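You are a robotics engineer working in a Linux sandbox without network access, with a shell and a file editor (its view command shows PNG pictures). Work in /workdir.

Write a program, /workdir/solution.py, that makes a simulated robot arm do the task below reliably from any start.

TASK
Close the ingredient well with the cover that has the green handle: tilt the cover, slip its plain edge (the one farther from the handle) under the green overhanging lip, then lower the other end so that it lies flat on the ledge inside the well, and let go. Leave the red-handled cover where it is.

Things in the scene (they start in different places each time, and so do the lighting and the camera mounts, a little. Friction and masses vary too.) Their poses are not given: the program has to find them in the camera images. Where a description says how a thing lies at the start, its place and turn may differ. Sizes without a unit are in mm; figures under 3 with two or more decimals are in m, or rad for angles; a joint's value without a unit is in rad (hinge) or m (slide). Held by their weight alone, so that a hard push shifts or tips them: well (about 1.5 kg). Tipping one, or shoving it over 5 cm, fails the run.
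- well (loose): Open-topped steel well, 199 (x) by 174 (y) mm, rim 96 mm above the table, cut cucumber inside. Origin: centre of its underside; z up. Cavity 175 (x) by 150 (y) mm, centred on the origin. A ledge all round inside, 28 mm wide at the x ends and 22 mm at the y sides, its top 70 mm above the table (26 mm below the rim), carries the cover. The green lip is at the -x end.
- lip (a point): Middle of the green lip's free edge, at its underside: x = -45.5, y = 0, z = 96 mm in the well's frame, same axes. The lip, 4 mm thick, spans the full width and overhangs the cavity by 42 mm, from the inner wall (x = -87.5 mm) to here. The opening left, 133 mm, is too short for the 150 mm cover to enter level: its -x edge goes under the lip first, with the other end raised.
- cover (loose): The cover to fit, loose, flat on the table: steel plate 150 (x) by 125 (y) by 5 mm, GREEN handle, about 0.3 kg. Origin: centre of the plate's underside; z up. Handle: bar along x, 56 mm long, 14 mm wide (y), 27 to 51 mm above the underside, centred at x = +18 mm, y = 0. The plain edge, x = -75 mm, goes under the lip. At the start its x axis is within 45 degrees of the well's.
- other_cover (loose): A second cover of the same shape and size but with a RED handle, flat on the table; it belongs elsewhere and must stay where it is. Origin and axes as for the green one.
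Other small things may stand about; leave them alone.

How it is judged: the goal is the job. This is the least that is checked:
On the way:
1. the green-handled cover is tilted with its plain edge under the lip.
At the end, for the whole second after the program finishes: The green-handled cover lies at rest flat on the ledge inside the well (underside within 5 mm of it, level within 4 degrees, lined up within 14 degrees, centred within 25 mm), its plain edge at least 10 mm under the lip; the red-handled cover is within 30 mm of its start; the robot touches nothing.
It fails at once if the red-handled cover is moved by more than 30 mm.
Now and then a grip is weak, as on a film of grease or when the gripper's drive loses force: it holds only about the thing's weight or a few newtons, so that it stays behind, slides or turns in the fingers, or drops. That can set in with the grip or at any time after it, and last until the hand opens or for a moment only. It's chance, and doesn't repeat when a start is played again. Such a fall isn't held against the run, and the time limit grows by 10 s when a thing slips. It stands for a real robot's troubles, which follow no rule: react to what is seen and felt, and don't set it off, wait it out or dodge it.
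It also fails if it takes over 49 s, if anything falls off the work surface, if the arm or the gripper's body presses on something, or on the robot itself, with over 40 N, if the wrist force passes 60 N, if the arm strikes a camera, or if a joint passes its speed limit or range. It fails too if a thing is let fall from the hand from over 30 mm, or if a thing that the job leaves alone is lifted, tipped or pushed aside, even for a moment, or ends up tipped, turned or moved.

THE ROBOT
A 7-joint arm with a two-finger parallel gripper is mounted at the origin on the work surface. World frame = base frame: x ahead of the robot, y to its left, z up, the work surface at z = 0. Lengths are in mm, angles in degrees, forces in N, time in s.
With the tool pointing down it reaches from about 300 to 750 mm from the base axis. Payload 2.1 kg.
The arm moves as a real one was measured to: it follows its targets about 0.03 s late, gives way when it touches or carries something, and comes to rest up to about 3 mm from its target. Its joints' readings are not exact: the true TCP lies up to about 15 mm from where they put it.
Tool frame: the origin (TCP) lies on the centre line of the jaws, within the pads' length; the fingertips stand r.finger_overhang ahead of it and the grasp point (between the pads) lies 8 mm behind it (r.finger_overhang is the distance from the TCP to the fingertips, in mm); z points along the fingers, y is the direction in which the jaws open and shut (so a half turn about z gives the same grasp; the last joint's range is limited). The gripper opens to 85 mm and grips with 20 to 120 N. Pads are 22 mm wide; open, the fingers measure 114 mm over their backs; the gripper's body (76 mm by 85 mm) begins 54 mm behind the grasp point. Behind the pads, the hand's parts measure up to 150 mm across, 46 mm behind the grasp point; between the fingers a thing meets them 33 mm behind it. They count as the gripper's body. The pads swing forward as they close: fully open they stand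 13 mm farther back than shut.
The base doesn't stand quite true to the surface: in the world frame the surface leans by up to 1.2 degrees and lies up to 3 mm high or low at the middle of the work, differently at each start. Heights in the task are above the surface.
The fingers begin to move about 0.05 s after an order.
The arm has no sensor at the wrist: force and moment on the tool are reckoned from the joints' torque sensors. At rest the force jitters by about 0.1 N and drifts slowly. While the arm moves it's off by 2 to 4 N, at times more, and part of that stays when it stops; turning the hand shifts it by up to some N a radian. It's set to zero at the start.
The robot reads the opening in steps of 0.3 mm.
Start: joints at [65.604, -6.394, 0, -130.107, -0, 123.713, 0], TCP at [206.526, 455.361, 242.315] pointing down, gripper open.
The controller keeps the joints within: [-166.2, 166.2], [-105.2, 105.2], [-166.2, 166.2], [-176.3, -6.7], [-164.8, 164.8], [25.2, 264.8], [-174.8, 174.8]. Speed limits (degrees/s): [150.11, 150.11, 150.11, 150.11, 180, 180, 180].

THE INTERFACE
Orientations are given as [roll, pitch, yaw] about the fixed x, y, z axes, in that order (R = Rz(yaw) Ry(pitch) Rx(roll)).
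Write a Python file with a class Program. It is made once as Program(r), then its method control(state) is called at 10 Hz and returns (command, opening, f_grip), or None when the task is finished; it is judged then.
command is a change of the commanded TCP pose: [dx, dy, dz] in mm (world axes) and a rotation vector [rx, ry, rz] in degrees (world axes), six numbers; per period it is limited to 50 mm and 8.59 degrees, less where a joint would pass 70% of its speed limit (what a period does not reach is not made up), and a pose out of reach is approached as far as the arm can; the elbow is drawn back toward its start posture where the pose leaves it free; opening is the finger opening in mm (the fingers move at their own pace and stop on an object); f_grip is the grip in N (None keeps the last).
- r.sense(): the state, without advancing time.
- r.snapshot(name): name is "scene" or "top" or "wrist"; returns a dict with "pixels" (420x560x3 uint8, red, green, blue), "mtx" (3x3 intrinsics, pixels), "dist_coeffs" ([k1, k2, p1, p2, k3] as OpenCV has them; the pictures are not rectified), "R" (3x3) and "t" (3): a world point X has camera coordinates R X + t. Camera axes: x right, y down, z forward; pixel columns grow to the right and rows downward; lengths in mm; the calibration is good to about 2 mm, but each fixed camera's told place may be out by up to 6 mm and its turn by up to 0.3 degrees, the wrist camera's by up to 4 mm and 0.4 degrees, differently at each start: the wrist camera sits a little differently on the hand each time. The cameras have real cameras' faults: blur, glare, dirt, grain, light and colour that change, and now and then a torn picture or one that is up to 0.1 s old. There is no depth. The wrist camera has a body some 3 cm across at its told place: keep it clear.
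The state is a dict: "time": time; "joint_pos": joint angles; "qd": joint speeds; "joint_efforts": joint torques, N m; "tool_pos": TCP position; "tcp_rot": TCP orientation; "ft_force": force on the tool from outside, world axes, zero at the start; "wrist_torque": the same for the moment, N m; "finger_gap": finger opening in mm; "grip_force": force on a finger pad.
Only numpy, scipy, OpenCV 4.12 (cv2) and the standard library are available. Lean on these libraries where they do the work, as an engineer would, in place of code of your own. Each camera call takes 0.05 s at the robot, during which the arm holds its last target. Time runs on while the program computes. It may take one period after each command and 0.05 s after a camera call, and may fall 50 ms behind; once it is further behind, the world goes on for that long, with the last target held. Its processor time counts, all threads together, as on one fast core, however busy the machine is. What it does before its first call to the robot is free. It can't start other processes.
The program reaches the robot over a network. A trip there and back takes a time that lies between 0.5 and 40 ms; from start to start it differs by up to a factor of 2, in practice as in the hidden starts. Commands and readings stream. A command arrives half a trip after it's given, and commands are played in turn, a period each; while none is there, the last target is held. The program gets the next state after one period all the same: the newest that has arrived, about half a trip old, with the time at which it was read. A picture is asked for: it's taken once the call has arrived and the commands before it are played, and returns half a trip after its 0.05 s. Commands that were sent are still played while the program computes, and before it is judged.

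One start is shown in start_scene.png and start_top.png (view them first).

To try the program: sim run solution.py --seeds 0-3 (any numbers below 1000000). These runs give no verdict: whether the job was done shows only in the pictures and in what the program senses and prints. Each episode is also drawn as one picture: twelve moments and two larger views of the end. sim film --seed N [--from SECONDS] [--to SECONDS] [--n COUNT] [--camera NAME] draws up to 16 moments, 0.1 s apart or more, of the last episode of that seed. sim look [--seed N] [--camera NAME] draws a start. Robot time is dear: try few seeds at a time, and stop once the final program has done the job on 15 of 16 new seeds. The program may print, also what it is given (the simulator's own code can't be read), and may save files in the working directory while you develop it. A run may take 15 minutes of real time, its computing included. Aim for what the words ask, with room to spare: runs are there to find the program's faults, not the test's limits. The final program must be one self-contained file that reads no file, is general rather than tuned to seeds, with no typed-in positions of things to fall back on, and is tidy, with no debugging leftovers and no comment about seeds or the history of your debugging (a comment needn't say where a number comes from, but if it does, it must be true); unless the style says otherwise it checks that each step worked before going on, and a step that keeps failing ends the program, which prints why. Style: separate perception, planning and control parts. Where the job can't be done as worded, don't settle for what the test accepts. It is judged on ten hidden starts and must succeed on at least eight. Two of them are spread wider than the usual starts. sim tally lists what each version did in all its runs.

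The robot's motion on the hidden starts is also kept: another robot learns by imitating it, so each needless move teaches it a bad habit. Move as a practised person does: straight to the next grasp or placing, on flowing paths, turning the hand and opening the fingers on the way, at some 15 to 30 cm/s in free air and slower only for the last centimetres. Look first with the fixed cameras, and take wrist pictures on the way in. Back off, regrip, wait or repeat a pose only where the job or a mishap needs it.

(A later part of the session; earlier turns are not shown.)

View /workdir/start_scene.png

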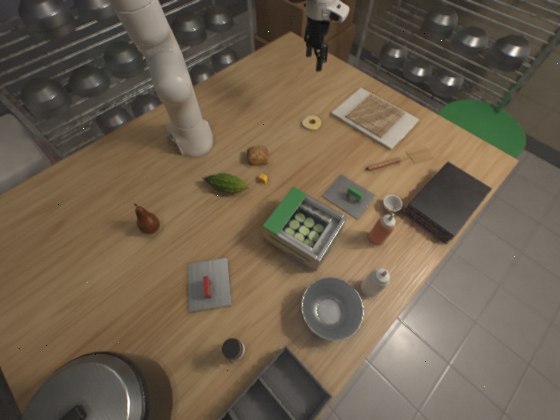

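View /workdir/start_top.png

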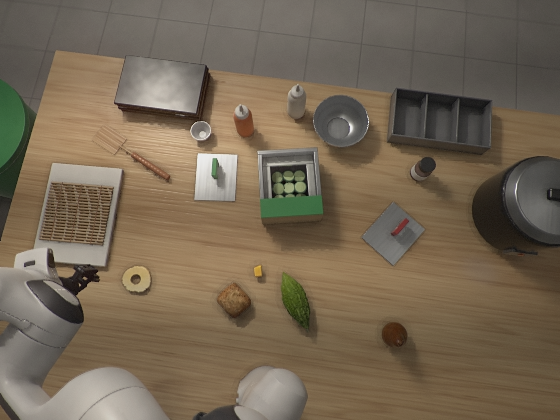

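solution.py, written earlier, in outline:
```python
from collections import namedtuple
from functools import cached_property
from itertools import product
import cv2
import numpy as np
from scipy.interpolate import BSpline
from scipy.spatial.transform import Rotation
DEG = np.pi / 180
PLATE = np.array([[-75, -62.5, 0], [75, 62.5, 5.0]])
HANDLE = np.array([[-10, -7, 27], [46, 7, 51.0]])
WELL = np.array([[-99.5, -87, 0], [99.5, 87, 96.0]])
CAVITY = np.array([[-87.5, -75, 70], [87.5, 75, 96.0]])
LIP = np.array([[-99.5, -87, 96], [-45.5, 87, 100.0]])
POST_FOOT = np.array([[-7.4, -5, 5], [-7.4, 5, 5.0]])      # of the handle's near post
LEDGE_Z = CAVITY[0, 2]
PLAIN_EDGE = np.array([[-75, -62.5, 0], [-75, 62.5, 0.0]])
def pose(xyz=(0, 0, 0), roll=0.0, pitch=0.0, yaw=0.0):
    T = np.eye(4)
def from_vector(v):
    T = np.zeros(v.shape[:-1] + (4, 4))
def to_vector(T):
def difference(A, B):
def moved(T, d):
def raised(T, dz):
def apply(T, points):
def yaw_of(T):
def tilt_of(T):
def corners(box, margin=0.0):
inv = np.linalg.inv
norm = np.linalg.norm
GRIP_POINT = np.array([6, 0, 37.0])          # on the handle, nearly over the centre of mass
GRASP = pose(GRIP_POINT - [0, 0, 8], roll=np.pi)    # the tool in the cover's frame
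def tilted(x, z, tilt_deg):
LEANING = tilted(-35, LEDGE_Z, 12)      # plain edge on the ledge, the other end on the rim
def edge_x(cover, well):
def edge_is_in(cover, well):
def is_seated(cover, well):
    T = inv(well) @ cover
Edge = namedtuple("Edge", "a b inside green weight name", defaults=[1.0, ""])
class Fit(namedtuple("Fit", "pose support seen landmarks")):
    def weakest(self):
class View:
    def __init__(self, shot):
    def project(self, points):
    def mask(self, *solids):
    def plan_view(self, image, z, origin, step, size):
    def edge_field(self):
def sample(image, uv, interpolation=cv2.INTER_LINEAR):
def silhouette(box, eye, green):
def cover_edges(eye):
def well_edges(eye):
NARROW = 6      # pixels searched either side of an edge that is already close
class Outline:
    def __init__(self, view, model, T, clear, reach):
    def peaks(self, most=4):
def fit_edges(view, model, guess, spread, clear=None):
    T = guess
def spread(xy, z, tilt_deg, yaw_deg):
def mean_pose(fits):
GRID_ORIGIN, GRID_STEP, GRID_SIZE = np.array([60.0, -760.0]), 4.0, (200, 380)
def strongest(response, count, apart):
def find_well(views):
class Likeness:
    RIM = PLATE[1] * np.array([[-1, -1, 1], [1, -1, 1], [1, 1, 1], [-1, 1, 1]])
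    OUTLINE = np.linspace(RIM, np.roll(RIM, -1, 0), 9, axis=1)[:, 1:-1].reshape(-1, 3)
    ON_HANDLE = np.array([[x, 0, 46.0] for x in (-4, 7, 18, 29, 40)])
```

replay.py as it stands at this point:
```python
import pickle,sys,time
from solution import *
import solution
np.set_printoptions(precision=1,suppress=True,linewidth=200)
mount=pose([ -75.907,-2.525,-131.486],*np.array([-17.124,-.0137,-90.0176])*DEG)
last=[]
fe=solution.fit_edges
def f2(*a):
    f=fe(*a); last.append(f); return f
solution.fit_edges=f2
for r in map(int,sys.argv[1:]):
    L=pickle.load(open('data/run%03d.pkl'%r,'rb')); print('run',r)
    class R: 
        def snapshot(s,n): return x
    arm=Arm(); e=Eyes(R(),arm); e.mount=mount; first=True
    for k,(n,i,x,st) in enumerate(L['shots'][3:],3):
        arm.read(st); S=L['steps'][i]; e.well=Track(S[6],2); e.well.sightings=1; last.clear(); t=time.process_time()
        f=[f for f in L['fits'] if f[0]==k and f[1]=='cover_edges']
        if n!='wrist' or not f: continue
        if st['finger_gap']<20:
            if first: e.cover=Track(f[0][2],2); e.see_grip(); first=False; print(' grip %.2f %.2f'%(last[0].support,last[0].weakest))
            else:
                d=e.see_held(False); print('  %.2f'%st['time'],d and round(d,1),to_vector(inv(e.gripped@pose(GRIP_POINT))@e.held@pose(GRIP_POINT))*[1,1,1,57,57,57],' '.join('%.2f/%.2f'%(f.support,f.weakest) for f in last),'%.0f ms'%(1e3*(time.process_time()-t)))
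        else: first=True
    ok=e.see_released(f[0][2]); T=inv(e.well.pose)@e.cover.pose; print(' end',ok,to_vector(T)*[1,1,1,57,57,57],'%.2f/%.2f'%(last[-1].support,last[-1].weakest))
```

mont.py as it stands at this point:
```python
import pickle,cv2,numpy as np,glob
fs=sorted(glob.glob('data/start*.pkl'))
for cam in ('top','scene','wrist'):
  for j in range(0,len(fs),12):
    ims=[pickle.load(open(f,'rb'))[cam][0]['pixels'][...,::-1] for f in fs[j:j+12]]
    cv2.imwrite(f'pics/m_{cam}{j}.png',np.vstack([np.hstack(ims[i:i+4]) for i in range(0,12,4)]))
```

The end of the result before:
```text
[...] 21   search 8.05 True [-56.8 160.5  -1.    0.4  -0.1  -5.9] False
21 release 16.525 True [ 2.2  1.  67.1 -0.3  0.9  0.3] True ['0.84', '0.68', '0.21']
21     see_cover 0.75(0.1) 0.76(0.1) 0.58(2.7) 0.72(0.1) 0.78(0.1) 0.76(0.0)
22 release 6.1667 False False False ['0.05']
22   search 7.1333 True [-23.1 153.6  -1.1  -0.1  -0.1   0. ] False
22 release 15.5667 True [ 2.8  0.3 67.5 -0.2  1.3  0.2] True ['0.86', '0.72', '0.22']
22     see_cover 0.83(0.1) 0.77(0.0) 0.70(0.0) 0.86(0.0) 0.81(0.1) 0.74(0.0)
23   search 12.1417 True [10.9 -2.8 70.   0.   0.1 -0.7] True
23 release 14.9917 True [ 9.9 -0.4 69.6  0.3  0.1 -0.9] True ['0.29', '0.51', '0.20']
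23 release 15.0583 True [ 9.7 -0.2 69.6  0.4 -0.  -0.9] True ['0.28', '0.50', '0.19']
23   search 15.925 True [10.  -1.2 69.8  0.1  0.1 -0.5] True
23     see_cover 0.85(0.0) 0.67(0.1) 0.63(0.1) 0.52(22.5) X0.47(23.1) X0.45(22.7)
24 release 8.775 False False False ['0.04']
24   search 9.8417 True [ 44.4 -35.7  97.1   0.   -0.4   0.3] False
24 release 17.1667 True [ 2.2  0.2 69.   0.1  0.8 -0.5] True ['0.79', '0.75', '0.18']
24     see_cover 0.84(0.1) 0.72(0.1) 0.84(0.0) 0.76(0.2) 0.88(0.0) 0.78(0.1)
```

```bash
cd /workdir; export OMP_NUM_THREADS=1 OPENBLAS_NUM_THREADS=1; python3 - <<'E'
import pickle,glob,time
from solution import *
mount=pose([ -75.907,-2.525,-131.486],*np.array([-17.124,-.0137,-90.0176])*DEG)
for r in (14,15,16,17,20,21,22,24):
    L=pickle.load(open('data/run%03d.pkl'%r,'rb')); S=L['shots']
    for k in range(3,len(S)-1):
        if S[k+1][0]=='top':
            class R:
                def snapshot(s,n): return S[k][2]
            arm=Arm(); arm.read(S[k][3]); e=Eyes(R(),arm); e.mount=mount; e.well=Track(L['steps'][S[k][1]][6],2); v=e.wrist()[0]
            print(r,[('%.2f'%f.support,'%.2f'%handle_greenness(v,f.pose),is_cover(v,f)) for f in e.fits_in_well(v)])
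for i,f in enumerate(sorted(glob.glob('data/start*.pkl'))):
    d=pickle.load(open(f,'rb')); t=time.process_time()
    vs=[View(d[n][0]) for n in ('top','scene')]; w=find_well(vs); c=find_cover(vs,w[0].pose)
    print(i,'%.2f s'%(time.process_time()-t),' '.join('%.2f'%x.support for x in w+c),np.round(mean_pose(w)[:2,3]),np.round(mean_pose(c)[:2,3]),'%.1f %.1f'%(norm(flat_offset(w[0].pose,w[1].pose)),norm(flat_offset(c[0].pose,c[1].pose))))
E
python3 replay.py 5 19 23 | cut -c1-100; awk 'length>100{print FILENAME": "FNR}' solution.py; sed -n '/^class Eyes/,$p' solution.py
```

```text
14 [('0.37', '-0.12', np.False_), ('0.43', '-0.06', np.False_)]
15 [('0.00', '-0.18', False), ('0.00', '0.38', False)]
16 [('0.40', '-0.06', np.False_), ('0.19', '-0.04', np.False_)]
17 [('0.20', '-0.02', np.False_), ('0.19', '-0.04', np.False_)]
20 [('0.48', '0.07', np.False_), ('0.26', '-0.03', np.False_)]
21 [('0.52', '0.00', np.False_), ('0.42', '-0.11', np.False_)]
22 [('0.45', '-0.04', np.False_), ('0.24', '-0.09', np.False_)]
24 [('0.20', '-0.06', np.False_), ('0.36', '0.08', np.False_)]
0 1.28 s 0.79 0.59 0.95 0.88 [537.  85.] [ 476. -186.] 4.8 3.0
1 0.95 s 0.82 0.82 0.90 0.91 [627.  69.] [ 472. -434.] 13.4 11.6
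2 0.77 s 0.78 0.82 0.89 0.85 [683.  94.] [ 614. -303.] 1.6 1.6
3 0.73 s 0.90 0.84 0.95 0.86 [559. -97.] [ 533. -379.] 2.8 4.5
4 0.69 s 0.88 0.84 0.81 0.85 [505.  36.] [374. 386.] 6.5 12.1
5 0.69 s 0.81 0.86 0.90 0.83 [521. -57.] [354. 256.] 4.9 3.2
6 0.66 s 0.86 0.83 0.96 0.88 [647. -47.] [510. 345.] 8.8 10.2
7 0.66 s 0.87 0.86 0.91 0.90 [628. -45.] [ 434. -338.] 3.1 2.2
8 0.67 s 0.84 0.81 0.91 0.90 [490.  79.] [516. 324.] 2.4 3.8
9 0.66 s 0.81 0.85 0.90 0.64 [502. -92.] [401. 335.] 6.7 7.7
10 0.69 s 0.82 0.77 0.87 0.90 [549.   8.] [ 382. -361.] 6.3 5.3
11 0.80 s 0.82 0.81 0.91 0.86 [ 467. -118.] [414. 242.] 10.2 10.5
12 0.68 s 0.83 0.83 0.95 0.81 [640. -77.] [422. 271.] 6.9 12.9
13 0.69 s 0.76 0.78 0.90 0.91 [470. 146.] [ 414. -217.] 9.0 9.4
14 0.69 s 0.90 0.85 0.96 0.91 [585.  -7.] [404. 227.] 2.7 0.6
15 0.68 s 0.86 0.84 0.91 0.84 [642.  48.] [451. 374.] 3.3 2.1
16 0.70 s 0.87 0.84 0.82 0.91 [616. -40.] [ 366. -363.] 9.9 13.1
17 0.79 s 0.85 0.81 0.94 0.59 [560.   4.] [443. 250.] 9.5 7.1
18 0.65 s 0.85 0.80 0.90 0.88 [508.  71.] [489. 342.] 3.7 3.5
19 0.75 s 0.89 0.81 0.93 0.91 [616. 131.] [458. 367.] 8.3 9.8
20 0.74 s 0.73 0.86 0.94 0.82 [582. -66.] [515. 342.] 1.2 4.1
21 0.73 s 0.90 0.75 0.91 0.88 [620.  34.] [506. 311.] 8.1 9.3
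22 0.77 s 0.91 0.81 0.90 0.83 [539.   8.] [448. 235.] 2.0 1.9
23 0.70 s 0.89 0.84 0.83 0.92 [614.   1.] [ 432. -390.] 6.9 7.1
run 5
 grip 0.88 0.77
  4.34 0.3 [ 0.1  0.1  0.1  0.  -0.1 -0.1] 0.85/0.61 0.85/0.60 33 ms
  6.01 5.9 [ 0.5  0.4 -4.1  0.  -1.2 -0.1] 0.72/0.59 0.80/0.72 30 ms
  6.17 0.7 [ 0.1  0.5 -4.3  0.  -1.6 -0.1] 0.73/0.74 0.74/0.76 34 ms
  6.53 0.4 [ 0.3  0.4 -4.2  0.  -1.5 -0.1] 0.67/0.61 0.67/0.59 32 ms
  6.89 1.1 [ 0.1  0.5 -4.6  0.  -1.9 -0.1] 0.58/0.59 0.59/0.59 30 ms
  7.06 0.1 [-0.   0.6 -4.5  0.  -2.  -0.1] 0.60/0.50 0.60/0.50 33 ms
 grip 0.80 0.73
  11.58 0.4 [ 0.   0.1  0.2  0.   0.1 -0. ] 0.79/0.76 0.78/0.76 38 ms
  12.25 0.2 [ 0.3  0.1 -0.1  0.   0.3 -0. ] 0.77/0.89 0.78/0.89 30 ms
 end True [ 4.2  2.  68.9  0.7  0.7 -0.2] 0.22/0.00
run 19
 grip 0.86 0.87
  4.35 0.1 [ 0.1 -0.  -0.1 -0.   0.  -0. ] 0.85/0.79 0.85/0.79 40 ms
  5.81 0.2 [-0.2 -0.   0.3  0.  -0.2 -0. ] 0.81/0.82 0.81/0.82 41 ms
  6.27 0.8 [ 0.  -0.1  0.1  0.  -0.5 -0. ] 0.71/0.78 0.71/0.78 40 ms
  6.62 0.3 [-0.2 -0.1  0.3  0.  -0.4 -0. ] 0.74/0.60 0.74/0.61 43 ms
 grip 0.83 0.79
  11.35 0.3 [ 0.  -0.   0.   0.   0.2 -0. ] 0.77/0.73 0.77/0.73 45 ms
 end True [ 0.5  0.5 68.6 -0.2  0.7  0.2] 0.18/0.02
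run 23
 grip 0.92 0.93
  6.97 0.3 [ 0.1  0.2 -0.2  0.   0.2 -0. ] 0.93/0.91 0.94/0.88 36 ms
  8.93 0.1 [ 0.2  0.2 -0.1  0.   0.1 -0. ] 0.77/0.71 0.76/0.71 36 ms
  9.30 0.1 [-0.   0.2  0.2  0.  -0.2 -0.1] 0.69/0.61 0.71/0.61 36 ms
  9.67 0.5 [ 0.2  0.1 -0.2  0.  -0.2 -0. ] 0.73/0.64 0.73/0.63 36 ms
  9.89 0.2 [ 0.1  0.1 -0.   0.  -0.2  0. ] 0.67/0.58 0.66/0.58 35 ms
  10.26 0.4 [ 0.4  0.2 -0.5  0.  -0.1  0. ] 0.73/0.78 0.76/0.77 34 ms
 end False [ -90.8 -424.5    7.9   -0.8   -1.2    0. ] 0.32/0.37
solution.py: 478
class Eyes:
    """Takes the pictures and keeps what is known of the well and the cover.

    Poses are kept as the wrist camera tells them: it shares the errors of the joints'
    readings, so these cancel when the arm is sent there.
    """

    FIXED = ("top", "scene")
    # The pads let the cover slide along them and turn about their normal, and little else.
    PLAY = np.array([1, 0.3, 1, 0.1 * DEG, 0.7 * DEG, 0.1 * DEG])

    def __init__(self, robot, arm):
        self.robot, self.arm = robot, arm
        self.rng = np.random.default_rng(0)
        self.mount = self.well = self.cover = None
        self.first_fits = None          # the cover at the start, by each fixed camera
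        self.fixed_errors = None        # what to add to each fixed camera's positions
        self.held = self.gripped = None     # the cover in the tool's frame: now, and at the grip

    def survey(self):
        """Find both things with the fixed cameras. Returns the name of a missing one."""
        views = [View(self.robot.snapshot(name)) for name in self.FIXED]
        self.mount = inv(self.arm.pose) @ View(self.robot.snapshot("wrist")).pose
        wells = find_well(views)
        if not wells:
            return "well"
        self.well = Track(mean_pose(wells), 10, LIP[1] * [1, 0, 1])
        self.first_fits = find_cover(views, self.well.pose)
        if not self.first_fits:
            return "green-handled cover"
        self.cover = Track(mean_pose(self.first_fits), 10)
        return None

    def register(self):
        """Once the wrist camera has measured the cover, correct the fixed cameras by it."""
        if self.fixed_errors is None:
            self.fixed_errors = [self.cover.pose[:3, 3] - f.pose[:3, 3] for f in self.first_fits]
            self.well.pose = pose(np.mean(self.fixed_errors, 0)) @ self.well.pose

    def wrist(self):
        """A wrist picture with the hand masked out, and the tool's pose that goes with it."""
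        view = View(self.robot.snapshot("wrist"))
        tool = view.pose @ inv(self.mount)
        view.clear = view.mask(*hand_solids(tool, self.arm.gap))
        return view, tool

    def fit_cover(self, view, guess, doubt):
        well = self.well.pose
        hidden = [apply(well, corners(LIP, 2))] if edge_is_in(guess, well) else []
        return fit_edges(view, cover_edges, guess, doubt, view.mask(*hidden))

    def see_cover(self):
        """Refine the resting cover's pose."""
        view, _ = self.wrist()
        doubt = spread(6, 6, 1, 2) if self.cover.sightings else spread(11, 9, 1, 2)
        fit = self.fit_cover(view, self.cover.pose, doubt)
        if is_cover(view, fit):
            self.cover.update(fit.pose, self.arm.motion)

    def see_well(self, view, cover):
        """Refine the well's pose from what the cover leaves visible."""
        hidden = [] if is_seated(cover, self.well.pose) else [apply(cover, corners(PLATE, 3))]
        fit = fit_edges(view, well_edges, self.well.levelled(0.3), spread(9, 7, 0.6, 1.5),
                        view.mask(*hidden))
        if (fit.support > 0.45 and fit.seen >= 16 and fit.weakest > 0.25
                and len(fit.landmarks) > 1 and "free edge" in fit.landmarks):
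            self.well.update(fit.pose, self.arm.motion)

    def see_grip(self):
        """Measure how the fingers hold the cover. Returns whether it was made out."""
        view, tool = self.wrist()
        guess, doubt = self.cover.pose, spread(4, 3, 1.5, 1.5)
        if self.gripped is not None:        # across the pads, every grip is like the last one
            pivot = tool @ self.gripped @ pose(GRIP_POINT)
            along_pads = to_vector(inv(pivot) @ guess @ pose(GRIP_POINT)) * [1, 0, 1, 0, 1, 0]
            guess, doubt = pivot @ from_vector(along_pads) @ pose(-GRIP_POINT), 2.5 * self.PLAY
        fit = self.fit_cover(view, guess, doubt)
        if fit.support < 0.35:
            return False
        self.held = self.gripped = inv(tool) @ fit.pose
        return True

    def see_held(self, with_well):
        """Follow the cover in the fingers. Returns how far it has moved there, or None."""
        view, tool = self.wrist()
        before = self.held
        fit = self.fit_cover(view, tool @ before, self.PLAY)
        starts = [(0, 0)]
        if fit.weakest < 0.4:
            starts += product((0, -14), (-20, -7, 7, 20))
        pivot = tool @ before @ pose(GRIP_POINT)
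        slipped = [pivot @ pose((0, 0, z), pitch=turn * DEG) @ pose(-GRIP_POINT)
                   for z, turn in starts]
        others = [self.fit_cover(view, T, self.PLAY * [4, 2, 4, 1, 5, 1]) for T in slipped]

        def merit(f):
            d = to_vector(inv(pivot) @ f.pose @ pose(GRIP_POINT))
            return f.support + 0.15 * f.weakest - 0.008 * abs(d[0]) - 0.004 * abs(d[4]) / DEG

        other = max(others, key=merit)
        if merit(other) > merit(fit) + 0.1:
            fit = other
        if fit.support < 0.35:
            return None
        self.held = inv(tool) @ fit.pose
        if with_well:
            self.see_well(view, fit.pose)
        return norm(apply(self.held, PLAIN_EDGE) - apply(before, PLAIN_EDGE), axis=1).max()

    def slip(self):
        """How far the handle has slid in the fingers since the grip, and how far turned."""
        d = difference(self.held @ pose(GRIP_POINT), self.gripped @ pose(GRIP_POINT))
        return norm(d[:3]), norm(d[3:])

    def fits_in_well(self, view):
        """Fits of the cover's two likely poses in the well: seated, or leaning on the rim."""
        return [self.fit_cover(view, self.well.pose @ T, spread(7, 0.7, 0.4, 3))
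                for T in (pose((0, 0, LEDGE_Z)), LEANING)]

    def see_released(self, guess):
        """Look for the cover close to where it was left. Returns whether it is there."""
        view, _ = self.wrist()
        self.see_well(view, guess)
        fits = [self.fit_cover(view, guess, spread(4, 3, 1, 2))]
        if edge_is_in(guess, self.well.pose):
            fits += self.fits_in_well(view)
        fit = max(fits, key=lambda f: f.support)
        if not is_cover(view, fit):
            return False
        self.cover = Track(fit.pose, 4)
        return True

    def search(self, yaw):
        """Look for the cover anywhere, with all cameras. Returns whether it was found."""
        views = [self.wrist()[0]]
        for name, error in zip(self.FIXED, self.fixed_errors or np.zeros((2, 3))):
            shot = self.robot.snapshot(name)
            views.append(View({**shot, "t": shot["t"] - shot["R"] @ error}))
        fits = [(views[0], fit) for fit in self.fits_in_well(views[0])]
        for guess, view in product(fallen_cover_guesses(views, yaw, self.rng), views):
            fits.append((view, self.fit_cover(view, guess, spread(4, 5, 3, 3))))
        scored = [(fit.support * min(fit.seen / 30, 1) + 0.25 * (view is views[0]), fit.pose)
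                  for view, fit in fits if is_cover(view, fit)]
        score, best = max(scored, key=lambda s: s[0], default=(0, None))
        if score < 0.4:
            return False
        self.cover = Track(best, 6)
        return True


# ======================================================================================
# Planning
# ======================================================================================

PERIOD = 0.1
FREE_SPEED = 280.0

# A control point of a path: the speed to pass it at, and where near it to take pictures
# (0 where the path starts to bend toward it, 1 where the path leaves it behind).
Key = namedtuple("Key", "pose speed looks", defaults=[()])


class Path:
    """A smooth tool path (a quadratic B-spline) whose keys may be revised on the way."""

    ACCELERATION, BRAKING = 700.0, 500.0
    TURN_RADIUS = 200.0         # a turn counts as the arc it makes at this radius

    def __init__(self, start, keys):
        self.start, self.bends = start, max(len(keys) - 1, 1)
        self.looks = [i + share for i, key in enumerate(keys) for share in key.looks]
        self.u, self.speed, self.residual = 0.0, 0.0, np.zeros(6)
        self._shape(keys)

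    def _shape(self, keys):
        degree = min(len(keys), 2)
        points = [np.zeros(6)] + [difference(key.pose, self.start) for key in keys]
        knots = np.r_[[0] * degree, np.arange(self.bends + 1), [self.bends] * degree]
        self.curve = BSpline(knots, np.array(points), degree)
        self.grid = np.linspace(0, self.bends, 30 * self.bends + 1)
        steps = np.diff(self.curve(self.grid), axis=0)
        self.length = np.r_[0, np.cumsum(np.hypot(
            norm(steps[:, :3], axis=1), self.TURN_RADIUS * norm(steps[:, 3:], axis=1)) + 1e-6)]
        self.limit = np.interp(self.grid, np.r_[np.arange(len(keys) - 1) + 0.5, self.bends],
                               [key.speed for key in keys])
        self.limit[-1] = min(self.limit[-1], 15)

    def revise(self, keys):
        """Take new keys; the step that this makes in the path fades over a few periods."""
        before = self.curve(self.u)
        self._shape(keys)
        self.residual += before - self.curve(self.u)

    @property
    def done(self):
        return self.u >= self.bends and norm(self.residual[:3]) < 1

    def look_due(self):
        due = [u for u in self.looks if u <= self.u]
        self.looks = self.looks[len(due):]
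        return bool(due)

    def advance(self, wait=False):
        """The pose for the next period."""
        s = np.interp(self.u, self.grid, self.length)
        ahead = self.grid >= self.u
        room = np.maximum(self.length[ahead] - s - self.speed * PERIOD / 2, 0)
        allowed = np.sqrt(self.limit[ahead] ** 2 + 2 * self.BRAKING * room).min()
        self.speed = 0.0 if wait else min(self.speed + self.ACCELERATION * PERIOD, allowed)
        self.u = np.interp(s + self.speed * PERIOD, self.length, self.grid)
        self.residual *= 0.5
        return moved(self.start, self.curve(self.u) + self.residual)


def placed(keys, frame, held=np.eye(4)):
    """Tool keys from keys given in a frame: those of the tool, or of the thing it holds."""
    return [key._replace(pose=frame @ key.pose @ inv(held)) for key in keys]


def relative_to(frame, keys):
    return placed(keys, inv(frame))


def flat_offset(A, B):
    """The horizontal vector from B to A."""
    return (A[:3, 3] - B[:3, 3]) * [1, 1, 0]


def reach_route(start, cover):
    """Tool keys down to the handle. Pictures are taken as it comes into view."""
    def above(height):
        return cover @ pose((0, 0, height)) @ GRASP

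    back = flat_offset(start, above(120))
    if norm(start[:3, 3] - above(0)[:3, 3]) < 120:
        return [Key(above(55), 110, (0.1, 0.4)), Key(above(0), 60)]
    last = [Key(above(55), 110, (0.25,)), Key(above(0), 60)]
    if norm(back) < 90:
        return [Key(above(120), 190, (0.3, 0.75)), *last]
    corner = pose(back * min(130 / norm(back), 0.6) + [0, 0, 55]) @ above(120)
    return [Key(corner, FREE_SPEED), Key(above(120), 170, (0.0, 0.65)), *last]


def carry_route(cover, well):
    """Cover keys up from where it lies and across, to hang tilted over the opening."""
    over = well @ tilted(-30, 135, 20)
    way = flat_offset(over, cover)
    if norm(way) < 150:
        return [Key(raised(cover, max(over[2, 3] - cover[2, 3], 25)), 140, (0.3, 0.9)),
                Key(over, 100, (0.4,))]
    way /= norm(way)
    level = pose((*cover[:2, 3], well[2, 3] + 150), yaw=yaw_of(cover))
    return [Key(raised(cover, max(level[2, 3] - cover[2, 3] - 25, 25)), 220, (0.15,)),
            Key(pose(75 * way) @ level, FREE_SPEED),
            Key(pose(-70 * way + [0, 0, 10]) @ over, 230, (0.65,)),
            Key(over, 100, (0.4,))]


# The way in, as (x and z of the plain edge, tilt, speed, looks). The edge runs about
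# midway between the ledge and the lip until it is home; then the raised end comes down.
WAY_IN = [(-30, 81, 22, 70, (0.0, 0.4)), (-64, 78.5, 19, 70, ()), (-75, 78, 13, 80, ()),
          (-75, 75, 0, 60, ())]


def fitting_route(cover, well):
    """Cover keys from where it is to just above the ledge."""
    way_in = [Key(well @ tilted(*k[:3]), *k[3:]) for k in WAY_IN]
    if not edge_is_in(cover, well):
        return carry_route(cover, well) + way_in
    x = np.clip(edge_x(cover, well), -64, -30)
    freed = Key(well @ tilted(x, 79, 19), 60, (0.5,))
    return [freed, freed._replace(looks=())] + way_in[1:]


def resting_route(cover, well, home):
    """Cover keys to the nearest safe place to let go: in the well's mouth, or back home."""
    if edge_is_in(cover, well) and edge_x(cover, well) < -55:
        return [Key(well @ tilted(*k[:3]), k[3]) for k in WAY_IN[2:]]
    rest = raised(home, 3)
    if norm(flat_offset(cover, well)) < 110:
        rest = raised(well @ LEANING, 4)
    if norm(flat_offset(cover, rest)) < 15 or edge_is_in(cover, well):
        return [Key(rest, 80)]
    climb = max(well[2, 3] + 135 - cover[2, 3], 0)
    height = cover[2, 3] + climb - rest[2, 3]
    up = [Key(raised(cover, climb), 180)] if climb > 10 else []
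    return up + [Key(raised(rest, height), 200), Key(raised(rest, 0.6 * height), 120),
                 Key(rest, 50)]


def can_grasp(cover):
    """Whether the handle faces up enough for the hand to reach it clear of the table."""
    lowest = min(s[:, 2].min() for s in hand_solids(cover @ GRASP, 50))
    return tilt_of(cover) < 62 * DEG and lowest > -8


# ======================================================================================
# Control
# ======================================================================================

class Mishap(Exception):
    """A step went wrong in a way that another try may mend."""


class Arm:
    """Turns tool poses into commands, and keeps the readings."""

    OPEN, GRIP_FORCE = 50.0, 70.0

    def __init__(self):
        self.pose = self.target = self.bias = self.force = None
        self.gap = self.grip = self.grip_change = 0.0
        self.opening = self.OPEN
        self.step = np.zeros(6)

    def read(self, state):
        self.pose = pose(state["tool_pos"], *np.asarray(state["tcp_rot"]) * DEG)
        self.grip_change = abs(state["grip_force"] - self.grip)
        self.gap, self.grip = state["finger_gap"], state["grip_force"]
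        force = np.asarray(state["ft_force"])
        if self.target is None:
            self.target, self.bias = self.pose, force
        self.force = force - self.bias          # the reading's slow drift is taken off
        self.bias = self.bias + 0.08 * self.force
        if norm(self.force) < 5:
            self._keep_in_step()

    def _keep_in_step(self):
        """Motion that the controller cut short is not made up: move our target with it."""
        error = difference(self.pose, self.target)
        for part, slack in ((slice(0, 3), 7.0), (slice(3, 6), 2 * DEG)):
            size = norm(error[part]) + 1e-9
            error[part] *= 0.5 * max(1 - (slack + 1.2 * norm(self.step[part])) / size, 0)
        self.target = moved(self.target, error)

    def command(self, goal):
        step = difference(goal, self.target)
        self.step = step / max(1, norm(step[:3]) / 40, norm(step[3:]) / (8 * DEG))
        self.target = moved(self.target, self.step)
        return np.r_[self.step[:3], self.step[3:] / DEG], self.opening, self.GRIP_FORCE

    @property
    def motion(self):
        return self.step[:3]

    @property
    def holding(self):
        """Whether the fingers stand at about the handle's width."""
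        return self.opening == 0 and 9 < self.gap < 19

    @property
    def firm(self):
        return self.grip > 0.4 * self.GRIP_FORCE

    @property
    def struck(self):
        return norm(self.force) > 12 + 0.4 * norm(self.motion)


class Program:
    """The task's steps. Each is a generator that yields one tool pose per period."""

    TRIES = 5

    def __init__(self, r):
        self.arm = Arm()
        self.eyes = Eyes(r, self.arm)
        self.home = None            # where the cover last lay flat on the table
        self.steps = self.task()

    def control(self, state):
        self.arm.read(state)
        goal = next(self.steps, None)
        return None if goal is None else self.arm.command(goal)

    def task(self):
        for _ in range(self.TRIES):
            missing = self.eyes.survey()
            if not missing:
                break
        else:
            print(f"Stopped: cannot find the {missing}.")
            return
        for _ in range(self.TRIES):
            try:
                yield from self.pick()
                yield from self.fit()
            except Mishap as mishap:
                print(f"Mishap: {mishap}.")
                yield from self.brake()
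                if self.arm.holding:
                    yield from self.set_down()
            if not (yield from self.let_go_and_look()):
                print("Stopped: cannot find the cover again.")
                return
            if is_seated(self.eyes.cover.pose, self.eyes.well.pose):
                print("Done: the cover lies on the ledge, under the lip.")
                return
            if not can_grasp(self.eyes.cover.pose):
                print("Stopped: the cover lies so that its handle is out of reach.")
                return
        print(f"Stopped: the cover is not seated after {self.TRIES} tries.")

    def pick(self):
        """Reach for the handle, guided by wrist pictures, and grip it."""
        arm, eyes = self.arm, self.eyes
        eyes.held = None
        route = relative_to(eyes.cover.pose, reach_route(arm.target, eyes.cover.pose))
        path, waits = Path(arm.target, placed(route, eyes.cover.pose)), 0
        while not path.done:
            if arm.struck:
                raise Mishap("the hand touched something on the way to the handle")
            unsure = not path.looks and not eyes.cover.confirmed
            if path.look_due() or unsure:
                eyes.see_cover()
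                path.revise(placed(route, eyes.cover.pose))
            unsure = not path.looks and not eyes.cover.confirmed
            waits += unsure
            if waits > 6:
                raise Mishap("the wrist camera does not find the cover where expected")
            yield path.advance(wait=unsure)
        eyes.register()
        if self.home is None or apply(eyes.cover.pose, corners(PLATE))[:, 2].max() < 20:
            self.home = eyes.cover.pose
        arm.opening = 0
        for _ in range(8):
            yield arm.target
            if arm.grip > 0.6 * arm.GRIP_FORCE:
                break
        if not (arm.holding and arm.firm and (eyes.see_grip() or eyes.see_grip())):
            arm.opening = arm.OPEN
            raise Mishap("no firm grip on the handle")

    def fit(self):
        """Carry the cover over, slip it under the lip and lower it, watching it in the hand."""
        arm, eyes = self.arm, self.eyes
        route = relative_to(eyes.well.pose, fitting_route(arm.target @ eyes.held, eyes.well.pose))
        path = Path(arm.target, placed(route, eyes.well.pose, eyes.held))
        uneasy, blind, waits = False, 0, 0
        while not path.done:
            if not arm.holding:
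                raise Mishap("the cover slipped out of the fingers")
            if arm.struck and path.u > 0:       # closing the fingers jolts the reading
                raise Mishap("the cover caught on something")
            cover, well = arm.target @ eyes.held, eyes.well.pose
            inside = edge_is_in(cover, well)
            under_lip = inside and edge_x(cover, well) < LIP[1, 0] + 3
            entering = path.u >= len(route) - len(WAY_IN) and not inside
            felt = path.u > 0 and (arm.grip_change > 8 or not arm.firm)
            wanted = path.look_due() or uneasy or felt
            if (wanted and not under_lip) or (entering and not eyes.well.confirmed):
                shift = eyes.see_held(with_well=norm(flat_offset(cover, well)) < 170)
                blind = blind + 1 if shift is None else 0
                uneasy = shift is None or shift > 2.5
                slid, turned = eyes.slip()
                if slid > (9 if arm.firm else 4) or turned > 10 * DEG:
                    raise Mishap(f"the cover slid {slid:.0f} mm and turned "
                                 f"{turned / DEG:.0f} degrees in the fingers")
                path.revise(placed(route, eyes.well.pose, eyes.held))
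            wait = entering and (uneasy or not eyes.well.confirmed)
            waits += wait
            if blind > 4 or waits > 8:
                raise Mishap("the wrist camera cannot make out the cover and the well")
            yield path.advance(wait)
        yield from self.touch_down()

    def touch_down(self):
        """Creep down until what is under the cover bears it."""
        arm = self.arm
        for _ in range(7):
            if arm.force[2] > 3.5:
                break
            yield raised(arm.target, -2)

    def brake(self):
        """Come to rest: smoothly in free air, and giving way after a touch."""
        if self.arm.struck:
            for _ in range(2):
                yield moved(self.arm.target, 0.6 * difference(self.arm.pose, self.arm.target))
        else:
            while norm(self.arm.motion) > 6:
                yield moved(self.arm.target, 0.5 * self.arm.step)

    def move(self, keys, until=lambda: False):
        path = Path(self.arm.target, keys)
        while not path.done:
            yield path.advance()
            if until():
                yield from self.brake()
                break

    def set_down(self):
        """Put a badly held cover where it can be let go and gripped anew."""
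        arm, eyes = self.arm, self.eyes
        eyes.see_held(with_well=False)
        route = resting_route(arm.target @ eyes.held, eyes.well.pose, self.home)
        yield from self.move(placed(route, np.eye(4), eyes.held),
                             until=lambda: arm.struck or not arm.holding)
        if arm.holding:
            yield from self.touch_down()

    def let_go_and_look(self):
        """Open, draw back and find the cover. Returns whether it was found."""
        arm, eyes = self.arm, self.eyes
        guess = eyes.cover.pose
        if eyes.held is not None:
            carried = arm.pose @ eyes.held
            if arm.holding or edge_is_in(carried, eyes.well.pose):
                guess = carried
            elif norm(flat_offset(carried, guess)) > 30:        # it fell on the way
                guess = None
        arm.opening = arm.OPEN
        for _ in range(8):
            if arm.gap > 22:
                break
            yield arm.target
        if guess is not None:
            rise = (guess @ GRASP)[2, 3] + 85 - arm.target[2, 3]
            if rise > 10:
                yield from self.move([Key(arm.target @ pose((0, 0, -rise)), 200)])
            if eyes.see_released(guess) or eyes.see_released(guess):
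                return True
        lookout = pose((*arm.target[:2, 3], eyes.well.pose[2, 3] + 260), roll=np.pi,
                       yaw=yaw_of(arm.target))
        yield from self.move([Key(lookout, FREE_SPEED)])
        for _ in range(3):
            yield arm.target
            if eyes.search(yaw_of(arm.target)):
                return True
        return False
```

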